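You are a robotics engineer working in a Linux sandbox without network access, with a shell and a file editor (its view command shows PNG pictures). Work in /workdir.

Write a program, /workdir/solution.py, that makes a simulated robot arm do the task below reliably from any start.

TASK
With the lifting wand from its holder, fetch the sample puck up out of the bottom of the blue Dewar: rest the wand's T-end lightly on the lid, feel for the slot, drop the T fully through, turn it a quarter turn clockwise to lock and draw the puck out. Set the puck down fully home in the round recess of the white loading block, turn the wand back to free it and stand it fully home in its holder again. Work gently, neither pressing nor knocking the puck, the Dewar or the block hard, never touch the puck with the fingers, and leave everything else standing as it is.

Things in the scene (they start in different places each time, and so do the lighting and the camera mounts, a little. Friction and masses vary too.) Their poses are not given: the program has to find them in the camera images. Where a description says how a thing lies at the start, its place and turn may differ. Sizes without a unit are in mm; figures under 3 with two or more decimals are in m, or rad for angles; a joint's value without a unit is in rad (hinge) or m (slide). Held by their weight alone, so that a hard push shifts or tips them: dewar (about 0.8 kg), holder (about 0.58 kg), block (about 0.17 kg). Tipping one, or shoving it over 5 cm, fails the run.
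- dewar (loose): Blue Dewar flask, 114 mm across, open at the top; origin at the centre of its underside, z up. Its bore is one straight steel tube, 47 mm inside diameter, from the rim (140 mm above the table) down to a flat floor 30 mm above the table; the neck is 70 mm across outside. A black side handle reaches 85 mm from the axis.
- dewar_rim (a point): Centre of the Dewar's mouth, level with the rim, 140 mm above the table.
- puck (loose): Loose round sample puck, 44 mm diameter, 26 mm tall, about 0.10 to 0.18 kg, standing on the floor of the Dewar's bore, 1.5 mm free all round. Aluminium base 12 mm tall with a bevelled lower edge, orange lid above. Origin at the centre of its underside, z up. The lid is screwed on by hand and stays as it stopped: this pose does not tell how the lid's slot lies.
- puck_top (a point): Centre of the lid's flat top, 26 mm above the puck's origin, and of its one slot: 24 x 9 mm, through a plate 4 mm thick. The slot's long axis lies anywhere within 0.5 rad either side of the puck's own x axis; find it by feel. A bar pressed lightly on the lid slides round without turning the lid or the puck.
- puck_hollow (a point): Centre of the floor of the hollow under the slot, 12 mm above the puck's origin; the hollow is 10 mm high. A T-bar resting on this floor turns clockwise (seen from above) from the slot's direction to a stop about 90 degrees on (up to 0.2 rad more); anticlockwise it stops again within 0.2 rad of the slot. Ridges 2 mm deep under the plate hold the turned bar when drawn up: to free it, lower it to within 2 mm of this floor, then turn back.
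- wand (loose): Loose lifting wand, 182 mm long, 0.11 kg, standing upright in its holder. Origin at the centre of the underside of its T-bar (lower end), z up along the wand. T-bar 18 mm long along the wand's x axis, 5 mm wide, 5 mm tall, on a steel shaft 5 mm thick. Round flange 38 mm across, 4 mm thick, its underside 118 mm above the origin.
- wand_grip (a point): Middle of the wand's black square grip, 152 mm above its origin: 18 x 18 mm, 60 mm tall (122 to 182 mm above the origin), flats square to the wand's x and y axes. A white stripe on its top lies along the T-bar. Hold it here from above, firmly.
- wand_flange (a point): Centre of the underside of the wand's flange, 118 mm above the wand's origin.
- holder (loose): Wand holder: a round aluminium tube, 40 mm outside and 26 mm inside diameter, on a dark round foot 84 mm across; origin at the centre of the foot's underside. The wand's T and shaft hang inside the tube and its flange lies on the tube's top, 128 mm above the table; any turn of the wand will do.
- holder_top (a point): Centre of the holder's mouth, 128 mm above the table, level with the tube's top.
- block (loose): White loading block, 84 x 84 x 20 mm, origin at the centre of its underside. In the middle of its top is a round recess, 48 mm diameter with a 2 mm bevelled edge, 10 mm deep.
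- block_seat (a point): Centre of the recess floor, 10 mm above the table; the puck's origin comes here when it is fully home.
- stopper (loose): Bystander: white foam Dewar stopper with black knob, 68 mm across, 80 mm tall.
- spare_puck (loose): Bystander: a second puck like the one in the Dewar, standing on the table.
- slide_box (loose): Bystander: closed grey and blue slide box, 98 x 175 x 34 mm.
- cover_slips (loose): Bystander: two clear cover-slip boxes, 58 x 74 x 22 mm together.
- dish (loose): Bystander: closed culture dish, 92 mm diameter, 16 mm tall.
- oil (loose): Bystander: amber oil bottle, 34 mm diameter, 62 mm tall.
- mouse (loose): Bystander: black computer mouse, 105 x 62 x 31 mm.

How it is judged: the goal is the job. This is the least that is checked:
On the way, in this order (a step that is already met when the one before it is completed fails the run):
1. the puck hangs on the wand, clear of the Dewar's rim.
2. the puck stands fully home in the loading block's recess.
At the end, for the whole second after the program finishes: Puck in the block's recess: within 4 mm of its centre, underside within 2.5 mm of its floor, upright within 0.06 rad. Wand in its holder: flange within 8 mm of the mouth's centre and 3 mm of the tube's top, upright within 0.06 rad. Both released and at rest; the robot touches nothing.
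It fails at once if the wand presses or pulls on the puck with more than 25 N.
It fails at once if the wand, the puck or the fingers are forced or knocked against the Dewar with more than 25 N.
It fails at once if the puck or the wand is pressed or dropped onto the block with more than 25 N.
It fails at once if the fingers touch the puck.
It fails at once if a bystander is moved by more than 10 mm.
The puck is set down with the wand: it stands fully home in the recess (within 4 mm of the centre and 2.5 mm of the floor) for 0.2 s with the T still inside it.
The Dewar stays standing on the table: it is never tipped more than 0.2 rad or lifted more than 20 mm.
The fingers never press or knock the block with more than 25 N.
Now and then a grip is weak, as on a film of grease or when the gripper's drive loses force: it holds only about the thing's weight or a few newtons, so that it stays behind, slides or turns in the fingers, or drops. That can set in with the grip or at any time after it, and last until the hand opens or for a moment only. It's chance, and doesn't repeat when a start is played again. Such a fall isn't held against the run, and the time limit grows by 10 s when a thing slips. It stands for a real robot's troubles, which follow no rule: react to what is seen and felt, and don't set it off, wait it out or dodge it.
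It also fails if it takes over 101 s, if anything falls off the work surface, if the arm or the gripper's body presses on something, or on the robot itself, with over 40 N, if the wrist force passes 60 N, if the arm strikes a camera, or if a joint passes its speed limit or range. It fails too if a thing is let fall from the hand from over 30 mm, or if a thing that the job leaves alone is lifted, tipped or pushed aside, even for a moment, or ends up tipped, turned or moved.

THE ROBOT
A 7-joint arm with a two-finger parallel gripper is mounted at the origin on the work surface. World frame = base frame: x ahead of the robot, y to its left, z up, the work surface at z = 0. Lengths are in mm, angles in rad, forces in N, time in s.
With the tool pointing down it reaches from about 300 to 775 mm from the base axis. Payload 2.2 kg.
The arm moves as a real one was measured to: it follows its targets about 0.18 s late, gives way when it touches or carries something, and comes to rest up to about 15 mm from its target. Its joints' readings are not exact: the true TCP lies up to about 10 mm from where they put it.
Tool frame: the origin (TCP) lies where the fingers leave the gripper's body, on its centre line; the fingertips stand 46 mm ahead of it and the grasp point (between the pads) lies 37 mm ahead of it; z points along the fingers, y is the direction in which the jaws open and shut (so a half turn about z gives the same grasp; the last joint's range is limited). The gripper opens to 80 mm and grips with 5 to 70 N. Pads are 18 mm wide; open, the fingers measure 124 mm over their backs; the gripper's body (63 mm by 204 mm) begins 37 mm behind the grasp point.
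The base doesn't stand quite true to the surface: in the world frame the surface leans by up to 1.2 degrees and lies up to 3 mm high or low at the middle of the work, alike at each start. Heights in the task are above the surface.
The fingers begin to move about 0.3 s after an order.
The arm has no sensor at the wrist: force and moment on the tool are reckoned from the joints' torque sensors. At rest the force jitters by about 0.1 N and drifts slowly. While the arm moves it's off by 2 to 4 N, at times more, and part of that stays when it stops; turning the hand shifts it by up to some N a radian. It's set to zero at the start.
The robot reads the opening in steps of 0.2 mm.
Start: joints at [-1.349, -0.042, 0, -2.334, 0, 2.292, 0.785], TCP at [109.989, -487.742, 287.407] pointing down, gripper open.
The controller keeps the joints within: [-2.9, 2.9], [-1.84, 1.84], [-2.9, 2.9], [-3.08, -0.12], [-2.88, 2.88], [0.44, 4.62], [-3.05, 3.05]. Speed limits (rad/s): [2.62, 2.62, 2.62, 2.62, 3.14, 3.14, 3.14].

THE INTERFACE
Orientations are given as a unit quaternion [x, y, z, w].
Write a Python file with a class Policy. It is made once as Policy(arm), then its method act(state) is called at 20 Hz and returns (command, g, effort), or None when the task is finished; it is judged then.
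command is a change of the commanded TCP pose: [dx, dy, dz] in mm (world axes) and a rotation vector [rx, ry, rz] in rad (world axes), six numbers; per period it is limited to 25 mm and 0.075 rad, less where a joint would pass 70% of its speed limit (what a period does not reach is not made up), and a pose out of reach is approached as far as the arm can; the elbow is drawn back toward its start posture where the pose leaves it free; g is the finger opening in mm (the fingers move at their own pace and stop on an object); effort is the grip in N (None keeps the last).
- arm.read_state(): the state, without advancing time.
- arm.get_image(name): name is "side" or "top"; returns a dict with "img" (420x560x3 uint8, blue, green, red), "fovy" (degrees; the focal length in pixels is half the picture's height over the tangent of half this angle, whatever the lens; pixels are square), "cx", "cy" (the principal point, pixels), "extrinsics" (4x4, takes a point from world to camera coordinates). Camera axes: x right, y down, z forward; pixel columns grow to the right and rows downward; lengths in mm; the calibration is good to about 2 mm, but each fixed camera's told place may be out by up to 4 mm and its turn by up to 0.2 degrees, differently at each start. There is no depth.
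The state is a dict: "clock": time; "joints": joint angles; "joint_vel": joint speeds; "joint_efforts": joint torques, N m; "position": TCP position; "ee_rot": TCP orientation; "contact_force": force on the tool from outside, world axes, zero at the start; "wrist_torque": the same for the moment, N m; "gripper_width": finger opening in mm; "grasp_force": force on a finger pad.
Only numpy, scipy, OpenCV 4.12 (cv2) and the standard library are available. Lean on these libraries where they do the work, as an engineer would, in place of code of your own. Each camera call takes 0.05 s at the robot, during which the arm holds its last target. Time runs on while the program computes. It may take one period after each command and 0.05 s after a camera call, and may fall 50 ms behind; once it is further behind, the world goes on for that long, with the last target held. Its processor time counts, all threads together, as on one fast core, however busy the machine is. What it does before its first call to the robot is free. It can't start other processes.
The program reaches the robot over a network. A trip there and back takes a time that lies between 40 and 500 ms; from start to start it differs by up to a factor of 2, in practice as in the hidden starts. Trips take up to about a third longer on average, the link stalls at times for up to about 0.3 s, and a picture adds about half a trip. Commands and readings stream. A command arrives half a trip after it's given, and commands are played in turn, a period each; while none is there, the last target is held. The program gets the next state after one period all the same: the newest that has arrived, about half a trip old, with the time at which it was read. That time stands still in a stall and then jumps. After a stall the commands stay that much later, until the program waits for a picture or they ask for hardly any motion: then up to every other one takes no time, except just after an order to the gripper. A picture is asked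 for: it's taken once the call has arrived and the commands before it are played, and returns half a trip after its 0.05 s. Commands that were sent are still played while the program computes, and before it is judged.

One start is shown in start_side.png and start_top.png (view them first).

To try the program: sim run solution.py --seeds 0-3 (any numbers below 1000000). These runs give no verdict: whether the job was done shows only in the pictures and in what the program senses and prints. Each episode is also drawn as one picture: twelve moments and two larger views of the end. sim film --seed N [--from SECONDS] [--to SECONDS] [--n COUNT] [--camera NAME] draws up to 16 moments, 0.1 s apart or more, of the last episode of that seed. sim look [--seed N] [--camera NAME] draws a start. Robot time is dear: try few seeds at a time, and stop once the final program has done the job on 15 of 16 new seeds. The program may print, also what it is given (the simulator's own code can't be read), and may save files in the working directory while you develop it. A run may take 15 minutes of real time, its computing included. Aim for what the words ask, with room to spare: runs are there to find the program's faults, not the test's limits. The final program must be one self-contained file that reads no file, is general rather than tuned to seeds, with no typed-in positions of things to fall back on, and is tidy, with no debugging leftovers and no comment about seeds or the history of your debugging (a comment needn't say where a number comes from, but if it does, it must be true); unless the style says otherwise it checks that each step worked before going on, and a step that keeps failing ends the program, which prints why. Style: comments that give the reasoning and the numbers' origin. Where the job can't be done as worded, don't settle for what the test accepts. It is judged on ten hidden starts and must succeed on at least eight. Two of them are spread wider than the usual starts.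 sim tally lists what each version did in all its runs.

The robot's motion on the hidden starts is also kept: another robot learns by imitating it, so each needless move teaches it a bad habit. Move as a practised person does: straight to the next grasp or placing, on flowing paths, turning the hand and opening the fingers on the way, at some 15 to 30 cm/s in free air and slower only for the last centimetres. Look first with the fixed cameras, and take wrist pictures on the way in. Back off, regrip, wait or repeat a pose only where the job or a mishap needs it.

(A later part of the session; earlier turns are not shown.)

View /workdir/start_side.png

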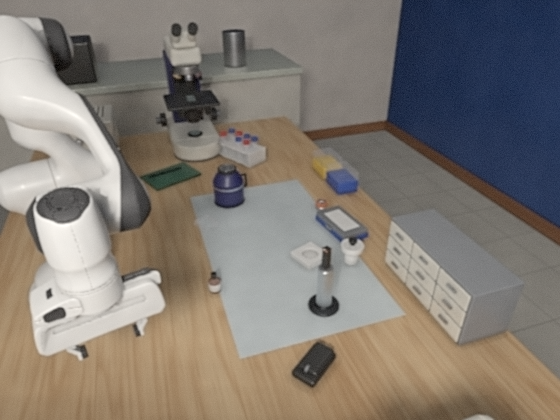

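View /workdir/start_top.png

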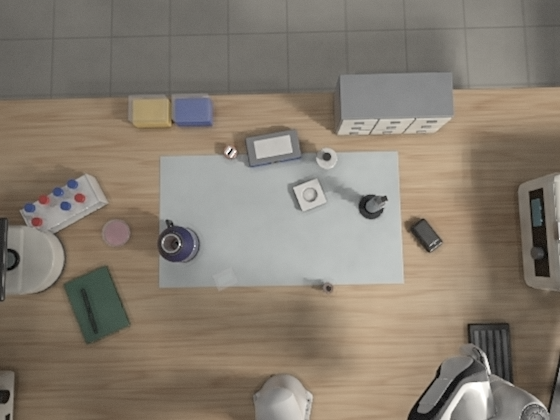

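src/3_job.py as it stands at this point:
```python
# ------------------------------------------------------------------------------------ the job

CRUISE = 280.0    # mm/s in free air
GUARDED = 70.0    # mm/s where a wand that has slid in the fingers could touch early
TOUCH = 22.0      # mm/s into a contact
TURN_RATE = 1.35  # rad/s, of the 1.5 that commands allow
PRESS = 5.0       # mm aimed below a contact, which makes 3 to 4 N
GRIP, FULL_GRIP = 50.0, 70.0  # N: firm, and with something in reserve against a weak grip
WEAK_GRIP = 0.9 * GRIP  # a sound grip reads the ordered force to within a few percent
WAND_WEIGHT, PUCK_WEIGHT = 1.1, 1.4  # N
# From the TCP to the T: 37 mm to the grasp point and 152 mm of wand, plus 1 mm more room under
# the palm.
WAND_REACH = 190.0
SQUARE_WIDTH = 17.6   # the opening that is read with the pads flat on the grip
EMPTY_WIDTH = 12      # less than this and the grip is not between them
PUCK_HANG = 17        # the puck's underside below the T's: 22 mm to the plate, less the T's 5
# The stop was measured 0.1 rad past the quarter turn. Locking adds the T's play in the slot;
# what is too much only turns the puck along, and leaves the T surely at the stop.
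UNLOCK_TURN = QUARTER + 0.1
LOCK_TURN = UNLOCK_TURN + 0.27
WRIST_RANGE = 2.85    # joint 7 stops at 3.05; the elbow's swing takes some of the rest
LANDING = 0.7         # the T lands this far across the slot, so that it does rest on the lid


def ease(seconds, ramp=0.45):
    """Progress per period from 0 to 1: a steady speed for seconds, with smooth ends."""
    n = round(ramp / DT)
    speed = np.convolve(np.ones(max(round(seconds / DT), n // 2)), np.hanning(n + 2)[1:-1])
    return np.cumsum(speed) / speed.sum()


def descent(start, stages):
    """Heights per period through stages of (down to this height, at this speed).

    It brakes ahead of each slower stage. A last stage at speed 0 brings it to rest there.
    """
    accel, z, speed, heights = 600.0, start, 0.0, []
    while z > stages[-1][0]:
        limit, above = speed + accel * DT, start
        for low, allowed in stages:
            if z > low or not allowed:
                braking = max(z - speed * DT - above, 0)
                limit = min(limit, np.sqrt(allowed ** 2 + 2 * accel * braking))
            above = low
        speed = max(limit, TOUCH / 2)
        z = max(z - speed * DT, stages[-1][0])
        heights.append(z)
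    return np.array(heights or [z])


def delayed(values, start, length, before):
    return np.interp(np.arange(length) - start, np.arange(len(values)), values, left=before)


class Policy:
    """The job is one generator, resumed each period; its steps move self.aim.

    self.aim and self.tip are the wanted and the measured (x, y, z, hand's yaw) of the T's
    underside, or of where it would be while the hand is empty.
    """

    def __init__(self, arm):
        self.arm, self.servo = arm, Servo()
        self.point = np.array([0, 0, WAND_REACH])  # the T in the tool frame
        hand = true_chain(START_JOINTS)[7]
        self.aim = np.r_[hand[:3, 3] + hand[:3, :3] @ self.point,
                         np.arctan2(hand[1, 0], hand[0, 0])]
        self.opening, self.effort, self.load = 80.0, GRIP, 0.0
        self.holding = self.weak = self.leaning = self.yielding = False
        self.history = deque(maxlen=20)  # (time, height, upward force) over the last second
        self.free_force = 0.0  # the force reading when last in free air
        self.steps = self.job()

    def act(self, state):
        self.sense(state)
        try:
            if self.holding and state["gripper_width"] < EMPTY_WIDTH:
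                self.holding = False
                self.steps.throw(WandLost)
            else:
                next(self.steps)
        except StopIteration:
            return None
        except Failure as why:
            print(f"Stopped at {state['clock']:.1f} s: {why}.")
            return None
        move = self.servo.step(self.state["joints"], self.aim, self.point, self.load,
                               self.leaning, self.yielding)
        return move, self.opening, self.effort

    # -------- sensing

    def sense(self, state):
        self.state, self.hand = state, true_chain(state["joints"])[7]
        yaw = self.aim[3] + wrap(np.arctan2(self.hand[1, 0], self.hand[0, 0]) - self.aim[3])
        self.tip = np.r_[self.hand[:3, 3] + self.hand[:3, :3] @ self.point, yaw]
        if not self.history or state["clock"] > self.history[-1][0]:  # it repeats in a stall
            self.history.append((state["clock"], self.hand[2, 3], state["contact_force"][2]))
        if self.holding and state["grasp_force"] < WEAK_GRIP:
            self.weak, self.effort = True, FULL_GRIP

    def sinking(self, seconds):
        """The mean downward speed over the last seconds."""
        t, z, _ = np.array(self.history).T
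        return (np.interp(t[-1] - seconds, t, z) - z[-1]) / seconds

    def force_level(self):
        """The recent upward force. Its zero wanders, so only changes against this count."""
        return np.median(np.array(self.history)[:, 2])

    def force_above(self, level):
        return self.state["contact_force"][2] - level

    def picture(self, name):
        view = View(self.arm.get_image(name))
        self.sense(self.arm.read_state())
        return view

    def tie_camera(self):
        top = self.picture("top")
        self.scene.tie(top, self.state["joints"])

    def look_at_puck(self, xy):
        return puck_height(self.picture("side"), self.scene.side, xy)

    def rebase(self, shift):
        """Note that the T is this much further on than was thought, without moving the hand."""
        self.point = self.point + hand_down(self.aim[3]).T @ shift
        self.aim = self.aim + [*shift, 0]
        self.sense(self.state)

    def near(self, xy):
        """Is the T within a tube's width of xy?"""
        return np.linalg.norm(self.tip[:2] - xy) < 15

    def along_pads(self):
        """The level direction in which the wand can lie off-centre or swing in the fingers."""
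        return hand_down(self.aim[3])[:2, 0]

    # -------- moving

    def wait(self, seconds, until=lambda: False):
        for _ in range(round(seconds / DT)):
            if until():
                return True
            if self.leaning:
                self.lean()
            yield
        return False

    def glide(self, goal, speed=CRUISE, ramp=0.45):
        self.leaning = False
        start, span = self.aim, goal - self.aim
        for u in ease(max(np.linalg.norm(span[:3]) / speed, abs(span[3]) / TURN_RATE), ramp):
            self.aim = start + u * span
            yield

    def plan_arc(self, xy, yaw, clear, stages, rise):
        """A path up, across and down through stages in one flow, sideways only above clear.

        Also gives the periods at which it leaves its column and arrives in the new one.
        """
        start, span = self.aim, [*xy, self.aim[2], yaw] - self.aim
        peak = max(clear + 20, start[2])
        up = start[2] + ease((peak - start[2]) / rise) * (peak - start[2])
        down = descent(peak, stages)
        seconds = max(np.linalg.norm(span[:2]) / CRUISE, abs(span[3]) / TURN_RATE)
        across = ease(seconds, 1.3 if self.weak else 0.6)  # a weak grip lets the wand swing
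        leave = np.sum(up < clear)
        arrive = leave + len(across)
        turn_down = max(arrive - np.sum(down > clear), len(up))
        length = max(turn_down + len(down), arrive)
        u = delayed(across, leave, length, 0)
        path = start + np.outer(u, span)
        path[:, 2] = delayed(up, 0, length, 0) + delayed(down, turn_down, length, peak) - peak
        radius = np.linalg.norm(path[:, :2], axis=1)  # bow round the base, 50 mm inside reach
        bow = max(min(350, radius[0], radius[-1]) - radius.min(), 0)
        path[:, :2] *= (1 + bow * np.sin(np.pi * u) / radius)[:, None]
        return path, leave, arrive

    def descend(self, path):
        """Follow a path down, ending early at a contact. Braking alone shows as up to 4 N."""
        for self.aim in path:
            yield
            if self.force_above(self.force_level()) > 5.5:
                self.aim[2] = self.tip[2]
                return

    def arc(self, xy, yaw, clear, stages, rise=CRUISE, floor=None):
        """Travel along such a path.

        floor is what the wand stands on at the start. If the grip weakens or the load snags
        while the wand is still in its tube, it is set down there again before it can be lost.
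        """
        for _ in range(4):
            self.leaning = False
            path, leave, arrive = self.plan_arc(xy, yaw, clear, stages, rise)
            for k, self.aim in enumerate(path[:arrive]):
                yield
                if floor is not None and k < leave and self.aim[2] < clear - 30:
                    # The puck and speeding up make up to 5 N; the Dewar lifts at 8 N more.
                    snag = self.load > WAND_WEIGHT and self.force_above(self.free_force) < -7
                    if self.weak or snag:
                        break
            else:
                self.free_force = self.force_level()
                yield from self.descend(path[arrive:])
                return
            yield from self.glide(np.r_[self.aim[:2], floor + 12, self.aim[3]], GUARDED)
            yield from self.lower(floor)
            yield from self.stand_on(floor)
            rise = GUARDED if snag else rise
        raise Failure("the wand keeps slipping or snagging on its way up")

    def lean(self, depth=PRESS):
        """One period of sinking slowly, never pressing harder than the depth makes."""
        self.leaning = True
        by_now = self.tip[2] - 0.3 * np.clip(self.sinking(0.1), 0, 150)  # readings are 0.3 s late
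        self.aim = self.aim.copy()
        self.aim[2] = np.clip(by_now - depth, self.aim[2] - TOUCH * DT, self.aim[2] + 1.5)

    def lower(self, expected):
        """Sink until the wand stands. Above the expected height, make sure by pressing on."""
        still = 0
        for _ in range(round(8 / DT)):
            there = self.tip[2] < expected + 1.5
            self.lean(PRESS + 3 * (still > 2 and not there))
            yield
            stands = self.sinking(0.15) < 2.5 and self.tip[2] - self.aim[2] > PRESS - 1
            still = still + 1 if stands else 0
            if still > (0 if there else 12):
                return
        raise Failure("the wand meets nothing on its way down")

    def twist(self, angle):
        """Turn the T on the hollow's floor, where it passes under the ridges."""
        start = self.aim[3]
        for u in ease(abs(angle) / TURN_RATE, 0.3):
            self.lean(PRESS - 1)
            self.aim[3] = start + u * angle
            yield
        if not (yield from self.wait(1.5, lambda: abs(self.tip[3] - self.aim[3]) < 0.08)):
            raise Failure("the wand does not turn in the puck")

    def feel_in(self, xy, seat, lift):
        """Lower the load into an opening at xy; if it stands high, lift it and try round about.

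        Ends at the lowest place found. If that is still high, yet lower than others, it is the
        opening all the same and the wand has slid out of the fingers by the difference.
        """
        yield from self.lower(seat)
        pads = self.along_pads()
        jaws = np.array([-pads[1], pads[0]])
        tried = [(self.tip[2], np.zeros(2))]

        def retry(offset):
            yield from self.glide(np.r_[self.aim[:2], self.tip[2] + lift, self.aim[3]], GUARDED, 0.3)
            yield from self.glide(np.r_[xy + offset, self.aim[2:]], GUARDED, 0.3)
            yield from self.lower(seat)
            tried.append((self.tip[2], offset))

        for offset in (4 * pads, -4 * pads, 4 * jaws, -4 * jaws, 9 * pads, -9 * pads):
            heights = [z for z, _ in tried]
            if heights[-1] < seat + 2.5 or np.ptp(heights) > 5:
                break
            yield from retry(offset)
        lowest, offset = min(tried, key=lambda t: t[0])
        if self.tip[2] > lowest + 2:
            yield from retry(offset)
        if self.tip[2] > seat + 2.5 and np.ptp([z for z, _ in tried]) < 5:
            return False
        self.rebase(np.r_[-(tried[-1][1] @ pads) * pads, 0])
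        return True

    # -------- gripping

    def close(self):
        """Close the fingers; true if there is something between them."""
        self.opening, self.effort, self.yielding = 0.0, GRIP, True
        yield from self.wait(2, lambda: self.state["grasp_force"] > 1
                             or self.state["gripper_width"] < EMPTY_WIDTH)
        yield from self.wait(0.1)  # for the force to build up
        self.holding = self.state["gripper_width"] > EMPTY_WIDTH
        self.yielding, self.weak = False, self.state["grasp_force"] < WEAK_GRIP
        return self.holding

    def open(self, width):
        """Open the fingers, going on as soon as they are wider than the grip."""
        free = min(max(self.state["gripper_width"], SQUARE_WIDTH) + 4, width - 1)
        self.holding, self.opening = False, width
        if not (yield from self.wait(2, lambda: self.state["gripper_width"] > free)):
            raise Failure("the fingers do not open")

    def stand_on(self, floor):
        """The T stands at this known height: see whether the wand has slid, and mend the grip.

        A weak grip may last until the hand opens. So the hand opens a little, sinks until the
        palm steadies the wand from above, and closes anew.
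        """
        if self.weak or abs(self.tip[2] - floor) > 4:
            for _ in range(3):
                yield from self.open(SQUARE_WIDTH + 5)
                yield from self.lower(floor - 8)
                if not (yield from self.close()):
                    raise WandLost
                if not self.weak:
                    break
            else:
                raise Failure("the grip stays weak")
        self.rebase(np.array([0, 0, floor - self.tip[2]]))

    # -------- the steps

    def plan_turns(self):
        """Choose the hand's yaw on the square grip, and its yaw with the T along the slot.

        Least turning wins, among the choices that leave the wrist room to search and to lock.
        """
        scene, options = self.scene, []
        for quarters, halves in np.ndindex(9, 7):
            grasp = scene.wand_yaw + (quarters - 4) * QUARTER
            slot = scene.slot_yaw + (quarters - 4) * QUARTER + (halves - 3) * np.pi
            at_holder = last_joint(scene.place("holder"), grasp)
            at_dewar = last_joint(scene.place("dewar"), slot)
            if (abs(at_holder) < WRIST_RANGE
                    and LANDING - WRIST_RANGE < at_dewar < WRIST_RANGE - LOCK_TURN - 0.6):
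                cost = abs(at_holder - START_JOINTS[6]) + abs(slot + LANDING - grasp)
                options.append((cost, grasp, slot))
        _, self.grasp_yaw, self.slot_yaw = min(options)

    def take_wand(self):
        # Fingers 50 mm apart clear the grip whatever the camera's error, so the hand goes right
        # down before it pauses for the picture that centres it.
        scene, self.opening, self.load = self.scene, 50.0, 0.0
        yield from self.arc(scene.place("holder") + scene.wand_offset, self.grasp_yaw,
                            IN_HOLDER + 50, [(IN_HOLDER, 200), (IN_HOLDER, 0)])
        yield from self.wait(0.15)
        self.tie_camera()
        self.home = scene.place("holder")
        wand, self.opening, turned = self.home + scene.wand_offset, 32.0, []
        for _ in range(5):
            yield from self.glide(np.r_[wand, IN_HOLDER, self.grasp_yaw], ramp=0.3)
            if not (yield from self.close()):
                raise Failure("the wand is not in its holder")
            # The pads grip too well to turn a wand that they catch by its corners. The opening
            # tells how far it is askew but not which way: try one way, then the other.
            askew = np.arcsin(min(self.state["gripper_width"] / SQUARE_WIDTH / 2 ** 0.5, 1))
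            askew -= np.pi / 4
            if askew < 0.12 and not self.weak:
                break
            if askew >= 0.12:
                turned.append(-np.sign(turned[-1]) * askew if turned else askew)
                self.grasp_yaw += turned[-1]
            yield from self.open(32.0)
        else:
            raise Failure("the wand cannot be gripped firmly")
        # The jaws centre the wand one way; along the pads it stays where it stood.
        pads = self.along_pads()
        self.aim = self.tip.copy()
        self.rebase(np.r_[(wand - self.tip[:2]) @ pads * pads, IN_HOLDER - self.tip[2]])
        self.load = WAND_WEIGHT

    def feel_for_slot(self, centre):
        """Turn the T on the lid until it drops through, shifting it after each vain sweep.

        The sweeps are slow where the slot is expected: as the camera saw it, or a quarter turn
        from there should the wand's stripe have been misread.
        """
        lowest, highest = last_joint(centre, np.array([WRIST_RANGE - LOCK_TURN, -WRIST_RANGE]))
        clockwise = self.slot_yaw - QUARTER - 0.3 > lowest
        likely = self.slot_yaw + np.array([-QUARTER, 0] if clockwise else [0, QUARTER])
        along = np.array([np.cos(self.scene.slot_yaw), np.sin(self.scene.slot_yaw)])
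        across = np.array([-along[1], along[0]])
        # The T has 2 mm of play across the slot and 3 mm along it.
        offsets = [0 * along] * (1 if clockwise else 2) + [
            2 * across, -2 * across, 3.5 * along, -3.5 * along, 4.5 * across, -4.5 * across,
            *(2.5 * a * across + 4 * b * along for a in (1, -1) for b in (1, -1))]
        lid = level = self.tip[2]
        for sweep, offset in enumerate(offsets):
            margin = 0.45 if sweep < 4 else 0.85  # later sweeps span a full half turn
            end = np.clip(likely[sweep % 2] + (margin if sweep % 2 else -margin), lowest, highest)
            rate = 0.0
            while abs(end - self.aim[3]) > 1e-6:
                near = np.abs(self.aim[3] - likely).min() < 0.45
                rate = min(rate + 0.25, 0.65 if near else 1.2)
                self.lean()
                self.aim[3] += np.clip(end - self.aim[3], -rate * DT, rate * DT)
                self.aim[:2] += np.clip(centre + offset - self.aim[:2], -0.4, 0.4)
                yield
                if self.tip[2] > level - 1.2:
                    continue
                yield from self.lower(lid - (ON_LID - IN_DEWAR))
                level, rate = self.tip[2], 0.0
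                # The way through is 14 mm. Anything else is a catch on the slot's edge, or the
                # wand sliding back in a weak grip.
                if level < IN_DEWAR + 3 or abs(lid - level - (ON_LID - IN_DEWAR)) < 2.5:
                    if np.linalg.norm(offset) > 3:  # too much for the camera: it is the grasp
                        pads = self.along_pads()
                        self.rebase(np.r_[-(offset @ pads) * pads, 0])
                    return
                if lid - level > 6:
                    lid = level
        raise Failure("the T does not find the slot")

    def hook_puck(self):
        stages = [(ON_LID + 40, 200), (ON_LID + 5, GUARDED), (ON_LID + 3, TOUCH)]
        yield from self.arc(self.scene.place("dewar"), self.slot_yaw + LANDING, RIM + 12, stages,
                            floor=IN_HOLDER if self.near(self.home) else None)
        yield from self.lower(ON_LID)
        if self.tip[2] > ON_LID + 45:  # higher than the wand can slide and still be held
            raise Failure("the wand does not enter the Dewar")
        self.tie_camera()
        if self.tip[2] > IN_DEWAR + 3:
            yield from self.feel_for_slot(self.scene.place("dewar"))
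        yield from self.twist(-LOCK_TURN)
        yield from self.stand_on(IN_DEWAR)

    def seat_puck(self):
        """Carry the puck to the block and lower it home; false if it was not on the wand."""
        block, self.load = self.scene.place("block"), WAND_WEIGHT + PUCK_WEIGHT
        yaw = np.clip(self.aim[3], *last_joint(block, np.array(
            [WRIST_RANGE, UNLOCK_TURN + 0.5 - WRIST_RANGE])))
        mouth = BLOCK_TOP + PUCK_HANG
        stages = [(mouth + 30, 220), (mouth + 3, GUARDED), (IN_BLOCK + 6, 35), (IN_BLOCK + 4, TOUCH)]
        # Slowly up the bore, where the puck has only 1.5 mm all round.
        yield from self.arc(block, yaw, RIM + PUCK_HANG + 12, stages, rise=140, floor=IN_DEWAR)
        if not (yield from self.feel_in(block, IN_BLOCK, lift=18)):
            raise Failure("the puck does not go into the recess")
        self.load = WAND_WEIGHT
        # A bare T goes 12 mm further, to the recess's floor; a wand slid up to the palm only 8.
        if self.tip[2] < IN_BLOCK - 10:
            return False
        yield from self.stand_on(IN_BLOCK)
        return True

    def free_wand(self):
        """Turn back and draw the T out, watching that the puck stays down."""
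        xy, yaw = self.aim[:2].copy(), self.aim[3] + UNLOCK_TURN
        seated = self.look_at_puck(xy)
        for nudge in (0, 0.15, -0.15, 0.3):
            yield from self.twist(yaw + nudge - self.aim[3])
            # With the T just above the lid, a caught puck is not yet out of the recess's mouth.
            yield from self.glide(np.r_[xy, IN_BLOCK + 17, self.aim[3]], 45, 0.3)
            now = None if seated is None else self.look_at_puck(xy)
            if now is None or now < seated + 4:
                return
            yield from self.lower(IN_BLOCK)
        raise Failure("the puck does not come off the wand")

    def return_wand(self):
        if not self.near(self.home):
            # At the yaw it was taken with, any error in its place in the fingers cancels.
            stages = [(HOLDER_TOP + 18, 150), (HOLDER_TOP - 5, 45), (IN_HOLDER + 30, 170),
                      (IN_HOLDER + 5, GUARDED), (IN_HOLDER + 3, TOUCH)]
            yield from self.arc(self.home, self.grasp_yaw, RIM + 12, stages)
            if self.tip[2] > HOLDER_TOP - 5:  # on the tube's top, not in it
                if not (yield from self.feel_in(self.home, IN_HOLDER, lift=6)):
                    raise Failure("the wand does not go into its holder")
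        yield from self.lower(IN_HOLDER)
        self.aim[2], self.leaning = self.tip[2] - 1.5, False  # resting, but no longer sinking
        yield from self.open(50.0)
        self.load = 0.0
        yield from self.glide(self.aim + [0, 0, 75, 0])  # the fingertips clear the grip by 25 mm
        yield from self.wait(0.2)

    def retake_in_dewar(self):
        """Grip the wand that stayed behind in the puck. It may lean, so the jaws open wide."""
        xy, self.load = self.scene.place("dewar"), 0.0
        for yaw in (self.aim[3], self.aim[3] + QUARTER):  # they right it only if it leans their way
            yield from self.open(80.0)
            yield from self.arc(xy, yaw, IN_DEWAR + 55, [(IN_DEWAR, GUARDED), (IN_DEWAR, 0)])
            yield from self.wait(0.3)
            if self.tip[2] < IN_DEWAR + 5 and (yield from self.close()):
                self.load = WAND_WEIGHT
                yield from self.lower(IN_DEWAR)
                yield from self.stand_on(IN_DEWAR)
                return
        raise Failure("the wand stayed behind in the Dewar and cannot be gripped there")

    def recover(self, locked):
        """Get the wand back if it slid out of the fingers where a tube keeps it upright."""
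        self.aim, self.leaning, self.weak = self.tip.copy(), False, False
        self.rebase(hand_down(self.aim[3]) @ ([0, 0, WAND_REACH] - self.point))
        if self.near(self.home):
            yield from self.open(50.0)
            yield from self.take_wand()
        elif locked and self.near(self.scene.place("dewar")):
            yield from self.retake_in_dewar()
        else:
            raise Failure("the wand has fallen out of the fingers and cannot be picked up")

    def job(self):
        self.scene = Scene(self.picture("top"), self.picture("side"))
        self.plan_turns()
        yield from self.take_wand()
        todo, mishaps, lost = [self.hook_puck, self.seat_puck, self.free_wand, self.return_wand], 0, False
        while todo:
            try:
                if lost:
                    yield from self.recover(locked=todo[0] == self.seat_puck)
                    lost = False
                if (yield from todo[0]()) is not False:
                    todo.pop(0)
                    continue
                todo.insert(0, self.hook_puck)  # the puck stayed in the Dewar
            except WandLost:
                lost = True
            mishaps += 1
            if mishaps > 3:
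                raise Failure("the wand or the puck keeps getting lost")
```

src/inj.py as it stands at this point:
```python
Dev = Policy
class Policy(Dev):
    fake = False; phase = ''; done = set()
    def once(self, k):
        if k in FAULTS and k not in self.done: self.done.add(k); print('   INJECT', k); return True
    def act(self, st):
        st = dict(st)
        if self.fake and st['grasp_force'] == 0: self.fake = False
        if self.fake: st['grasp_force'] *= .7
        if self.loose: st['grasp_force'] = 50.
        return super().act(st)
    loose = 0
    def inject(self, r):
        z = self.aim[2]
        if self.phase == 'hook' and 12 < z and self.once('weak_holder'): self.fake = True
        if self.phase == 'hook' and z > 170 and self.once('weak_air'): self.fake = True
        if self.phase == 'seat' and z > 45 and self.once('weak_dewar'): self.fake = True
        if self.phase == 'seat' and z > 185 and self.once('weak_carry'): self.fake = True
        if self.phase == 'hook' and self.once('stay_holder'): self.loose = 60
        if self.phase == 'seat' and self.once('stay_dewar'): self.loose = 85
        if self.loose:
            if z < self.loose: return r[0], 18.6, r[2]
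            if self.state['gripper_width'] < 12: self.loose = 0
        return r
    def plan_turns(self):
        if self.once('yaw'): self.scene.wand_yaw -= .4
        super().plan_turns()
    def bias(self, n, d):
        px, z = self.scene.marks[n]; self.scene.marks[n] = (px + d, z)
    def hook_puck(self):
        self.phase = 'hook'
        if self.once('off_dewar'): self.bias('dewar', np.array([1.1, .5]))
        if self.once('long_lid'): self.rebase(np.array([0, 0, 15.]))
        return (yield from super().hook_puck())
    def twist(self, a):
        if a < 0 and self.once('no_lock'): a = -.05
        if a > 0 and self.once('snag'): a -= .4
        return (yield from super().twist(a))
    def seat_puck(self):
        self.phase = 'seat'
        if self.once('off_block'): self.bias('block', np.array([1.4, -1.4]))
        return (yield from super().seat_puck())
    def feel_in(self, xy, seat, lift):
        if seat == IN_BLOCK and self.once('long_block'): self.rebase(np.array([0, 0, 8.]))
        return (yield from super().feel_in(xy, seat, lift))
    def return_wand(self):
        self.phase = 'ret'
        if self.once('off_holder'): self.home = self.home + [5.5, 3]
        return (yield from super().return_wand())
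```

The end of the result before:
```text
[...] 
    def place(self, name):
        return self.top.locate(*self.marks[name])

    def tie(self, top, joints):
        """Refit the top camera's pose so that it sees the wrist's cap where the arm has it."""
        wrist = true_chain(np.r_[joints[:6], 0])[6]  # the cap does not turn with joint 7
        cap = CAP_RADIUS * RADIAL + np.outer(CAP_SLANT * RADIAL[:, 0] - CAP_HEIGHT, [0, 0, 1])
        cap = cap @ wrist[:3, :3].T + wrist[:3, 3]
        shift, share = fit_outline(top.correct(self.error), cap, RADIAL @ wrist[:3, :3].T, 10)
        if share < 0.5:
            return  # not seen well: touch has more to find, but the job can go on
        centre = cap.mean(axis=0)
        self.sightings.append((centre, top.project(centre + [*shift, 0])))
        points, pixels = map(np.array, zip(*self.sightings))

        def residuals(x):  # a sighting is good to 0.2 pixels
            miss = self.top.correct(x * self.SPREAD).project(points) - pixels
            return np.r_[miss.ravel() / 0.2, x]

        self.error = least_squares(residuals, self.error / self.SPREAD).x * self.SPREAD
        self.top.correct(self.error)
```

```bash
cd /workdir; python3 - <<'P'
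p='src/3_job.py'; s=open(p).read()
def rep(a,b):
    global s
    assert s.count(a)==1,a
    s=s.replace(a,b)
rep("WAND_REACH = 190.0\n","WAND_REACH = 190.0\nPALM_REACH = 180.0    # the same as measured with the wand's top against the palm\n")
rep("self.lower(floor - 8)","self.lower(floor + PALM_REACH - self.point[2])")
rep("""        # A bare T goes 12 mm further, to the recess's floor; a wand slid up to the palm only 8.
        if self.tip[2] < IN_BLOCK - 10:
            return False
""","""        # Too deep means a bare T on the recess's floor, or a wand that has slid up in the fingers.
        if self.tip[2] < IN_BLOCK - 3 and self.look_at_puck(block) is None:
            return False
""")
rep("""                return
        raise Failure("the wand meets nothing on its way down")""","""                return
            if self.tip[2] < expected - 28:  # more than the slot's 14 mm and a 10 mm slide make
                break
        raise Failure("the wand meets nothing on its way down")""")
rep("""        stages = [(mouth + 30, 220), (mouth + 3, GUARDED), (IN_BLOCK + 6, 35), (IN_BLOCK + 4, TOUCH)]
""","""        stages = [(mouth + 30, 220), (mouth + 3, GUARDED), (IN_BLOCK + 6, 35),
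                  (IN_BLOCK + 4, TOUCH)]
""")
rep("""        todo, mishaps, lost = [self.hook_puck, self.seat_puck, self.free_wand, self.return_wand], 0, False
""","""        todo = [self.hook_puck, self.seat_puck, self.free_wand, self.return_wand]
        mishaps, lost = 0, False
""")
rep("""            yield from self.glide(np.r_[self.aim[:2], self.tip[2] + lift, self.aim[3]], GUARDED, 0.3)
""","""            lifted = np.r_[self.aim[:2], self.tip[2] + lift, self.aim[3]]
            yield from self.glide(lifted, GUARDED, 0.3)
""")
rep("""        yield from self.lower(IN_HOLDER)
        self.aim[2], self.leaning""","""        yield from self.lower(IN_HOLDER)
        if self.tip[2] > IN_HOLDER + 45:  # higher than the wand can slide and still be held
            raise Failure("the wand sticks on its way into the holder")
        self.aim[2], self.leaning""")
open(p,'w').write(s)
p='src/inj.py'; s=open(p).read()
rep("""            if z < self.loose: return r[0], 18.6, r[2]
            if self.state['gripper_width'] < 12: self.loose = 0
""","""            if z < self.loose: return r[0], 19.5, r[2]
            self.loose = 0
""")
rep("""    def feel_in(self""","""    def free_wand(self):
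        self.phase = 'free'
        return (yield from super().free_wand())
    def feel_in(self""")
rep("self.bias('block', np.array([1.4, -1.4]))","self.bias('block', np.array([1.7, -1.7]))")
rep("self.home + [5.5, 3]","self.home + [8, 4]")
open(p,'w').write(s)
P
source inj.sh; inj 22 "stay_holder weak_dewar off_holder"; inj 23 "stay_dewar off_block"
```

```text
seed 22: ran (48.29 s, 0.27 s of it while the program computed)
  peaks (forces smoothed over 0.04 s; joint_speed as a share of its limit): {'wrist_N': 7.36, 'joint_speed': 0.46}
      5.3 close True         err [-0.4 -0.2] z 11.1 w 17.6 gf 50 q7 -0.94
       INJECT stay_holder
      6.0 WEAK               err [-1.  -0.6] z 26.7 w 18.8 gf 0 q7 -0.94
      7.3 open               err [1.8 5.3] z 157.5 w 24.5 gf 0 q7 -0.96
     10.8 close True         err [-1.6  0.4] z 9.5 w 17.6 gf 50 q7 -0.95
     10.8 recover            err [-0. -0.] z 10.0 w 17.6 gf 50 q7 -0.95
     14.3 lower              err [-0.1 -0.3] z 55.6 w 17.6 gf 50 q7 -1.75
     16.1 lower              err [ 0.8 -1.2] z 41.8 w 17.6 gf 50 q7 -1.06
     16.1 feel_for_slot      err [ 0.8 -1.2] z 41.8 w 17.6 gf 50 q7 -1.06
     17.9 twist              err [ 0.6 -0.7] z 41.8 w 17.6 gf 50 q7 0.79
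       INJECT weak_dewar
     18.1 WEAK               err [ 0.6 -0.6] z 42.0 w 17.6 gf 35 q7 0.87
     19.6 lower              err [0.6 0.2] z 42.0 w 17.6 gf 49 q7 0.86
     20.2 open               err [-0.3  0.7] z 41.0 w 22.2 gf 0 q7 0.86
     20.9 lower              err [ 2.2 -1. ] z 33.0 w 22.7 gf 0 q7 0.87
     21.4 close True         err [ 1.5 -0.7] z 33.0 w 17.6 gf 50 q7 0.88
     27.7 lower              err [ 0.3 -1.2] z 22.0 w 17.6 gf 50 q7 2.05
     27.7 feel_in True       err [ 0.3 -1.2] z 22.0 w 17.6 gf 50 q7 2.05
          puck height 24.22612105585385
     29.4 twist              err [0.5 2.2] z 22.2 w 17.6 gf 50 q7 0.48
          puck height 24.167395189149758
     30.2 free_wand          err [-0.4 -0.3] z 36.0 w 17.6 gf 50 q7 0.41
       INJECT off_holder
     34.5 lower              err [ 0.9 -0.4] z 127.7 w 17.6 gf 50 q7 -0.92
     36.4 lower              err [ 0.5 -0.2] z 127.8 w 17.6 gf 50 q7 -0.92
     38.5 lower              err [0.4 0. ] z 127.7 w 17.6 gf 50 q7 -0.94
     45.1 lower              err [-0.2  0.5] z 10.3 w 17.6 gf 50 q7 -0.94
     45.1 feel_in True       err [-0.2  0.5] z 10.3 w 17.6 gf 50 q7 -0.94
     45.2 lower              err [-0.2  0.5] z 10.3 w 17.6 gf 50 q7 -0.94
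     45.7 open               err [ 1.5 -0.2] z 10.3 w 23.8 gf 0 q7 -0.94
    scene [ 482. -268.] [472. -74.] [575. 378.] 0.00 -0.26 [-0.  0.] [-1.  -0.7  0.4] [ -0.4  -0.  180.3] jolt -8.3 10.3

seed 23: ran (26.61 s, 0.38 s of it while the program computed)
  peaks (forces smoothed over 0.04 s; joint_speed as a share of its limit): {'wrist_N': 12.4, 'joint_speed': 0.45}
      6.7 close True         err [0.8 0.6] z 10.4 w 17.6 gf 50 q7 0.06
     11.1 lower              err [-0.1  0.8] z 55.8 w 17.6 gf 50 q7 -0.98
     13.4 lower              err [1.1 0.3] z 42.0 w 17.6 gf 50 q7 -0.18
     13.4 feel_for_slot      err [1.1 0.3] z 42.0 w 17.6 gf 50 q7 -0.18
     15.1 twist              err [ 0.1 -0.2] z 42.0 w 17.6 gf 50 q7 1.65
       INJECT off_block
       INJECT stay_dewar
     15.7 WEAK               err [-0.1  0.4] z 58.1 w 19.5 gf 0 q7 1.71
     16.9 open               err [-1.9  0.7] z 84.4 w 24.5 gf 0 q7 1.72
     20.4 close False        err [-0.1  0.1] z 42.1 w 2.5 gf 0 q7 1.76
     20.4 WEAK               err [-0.1  0.1] z 42.1 w 2.5 gf 0 q7 1.76
     21.1 open               err [-0.1  0.1] z 42.0 w 23.6 gf 0 q7 1.77
    Stopped at 24.8 s: the wand stayed behind in the Dewar and cannot be gripped there.
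    scene [683.  32.] [470. 342.] [ 644. -272.] -0.13 -0.47 [-0.  0.] [-1.5  0.4  0.8] [  0.   0. 190.] jolt -5.2 11.7
```

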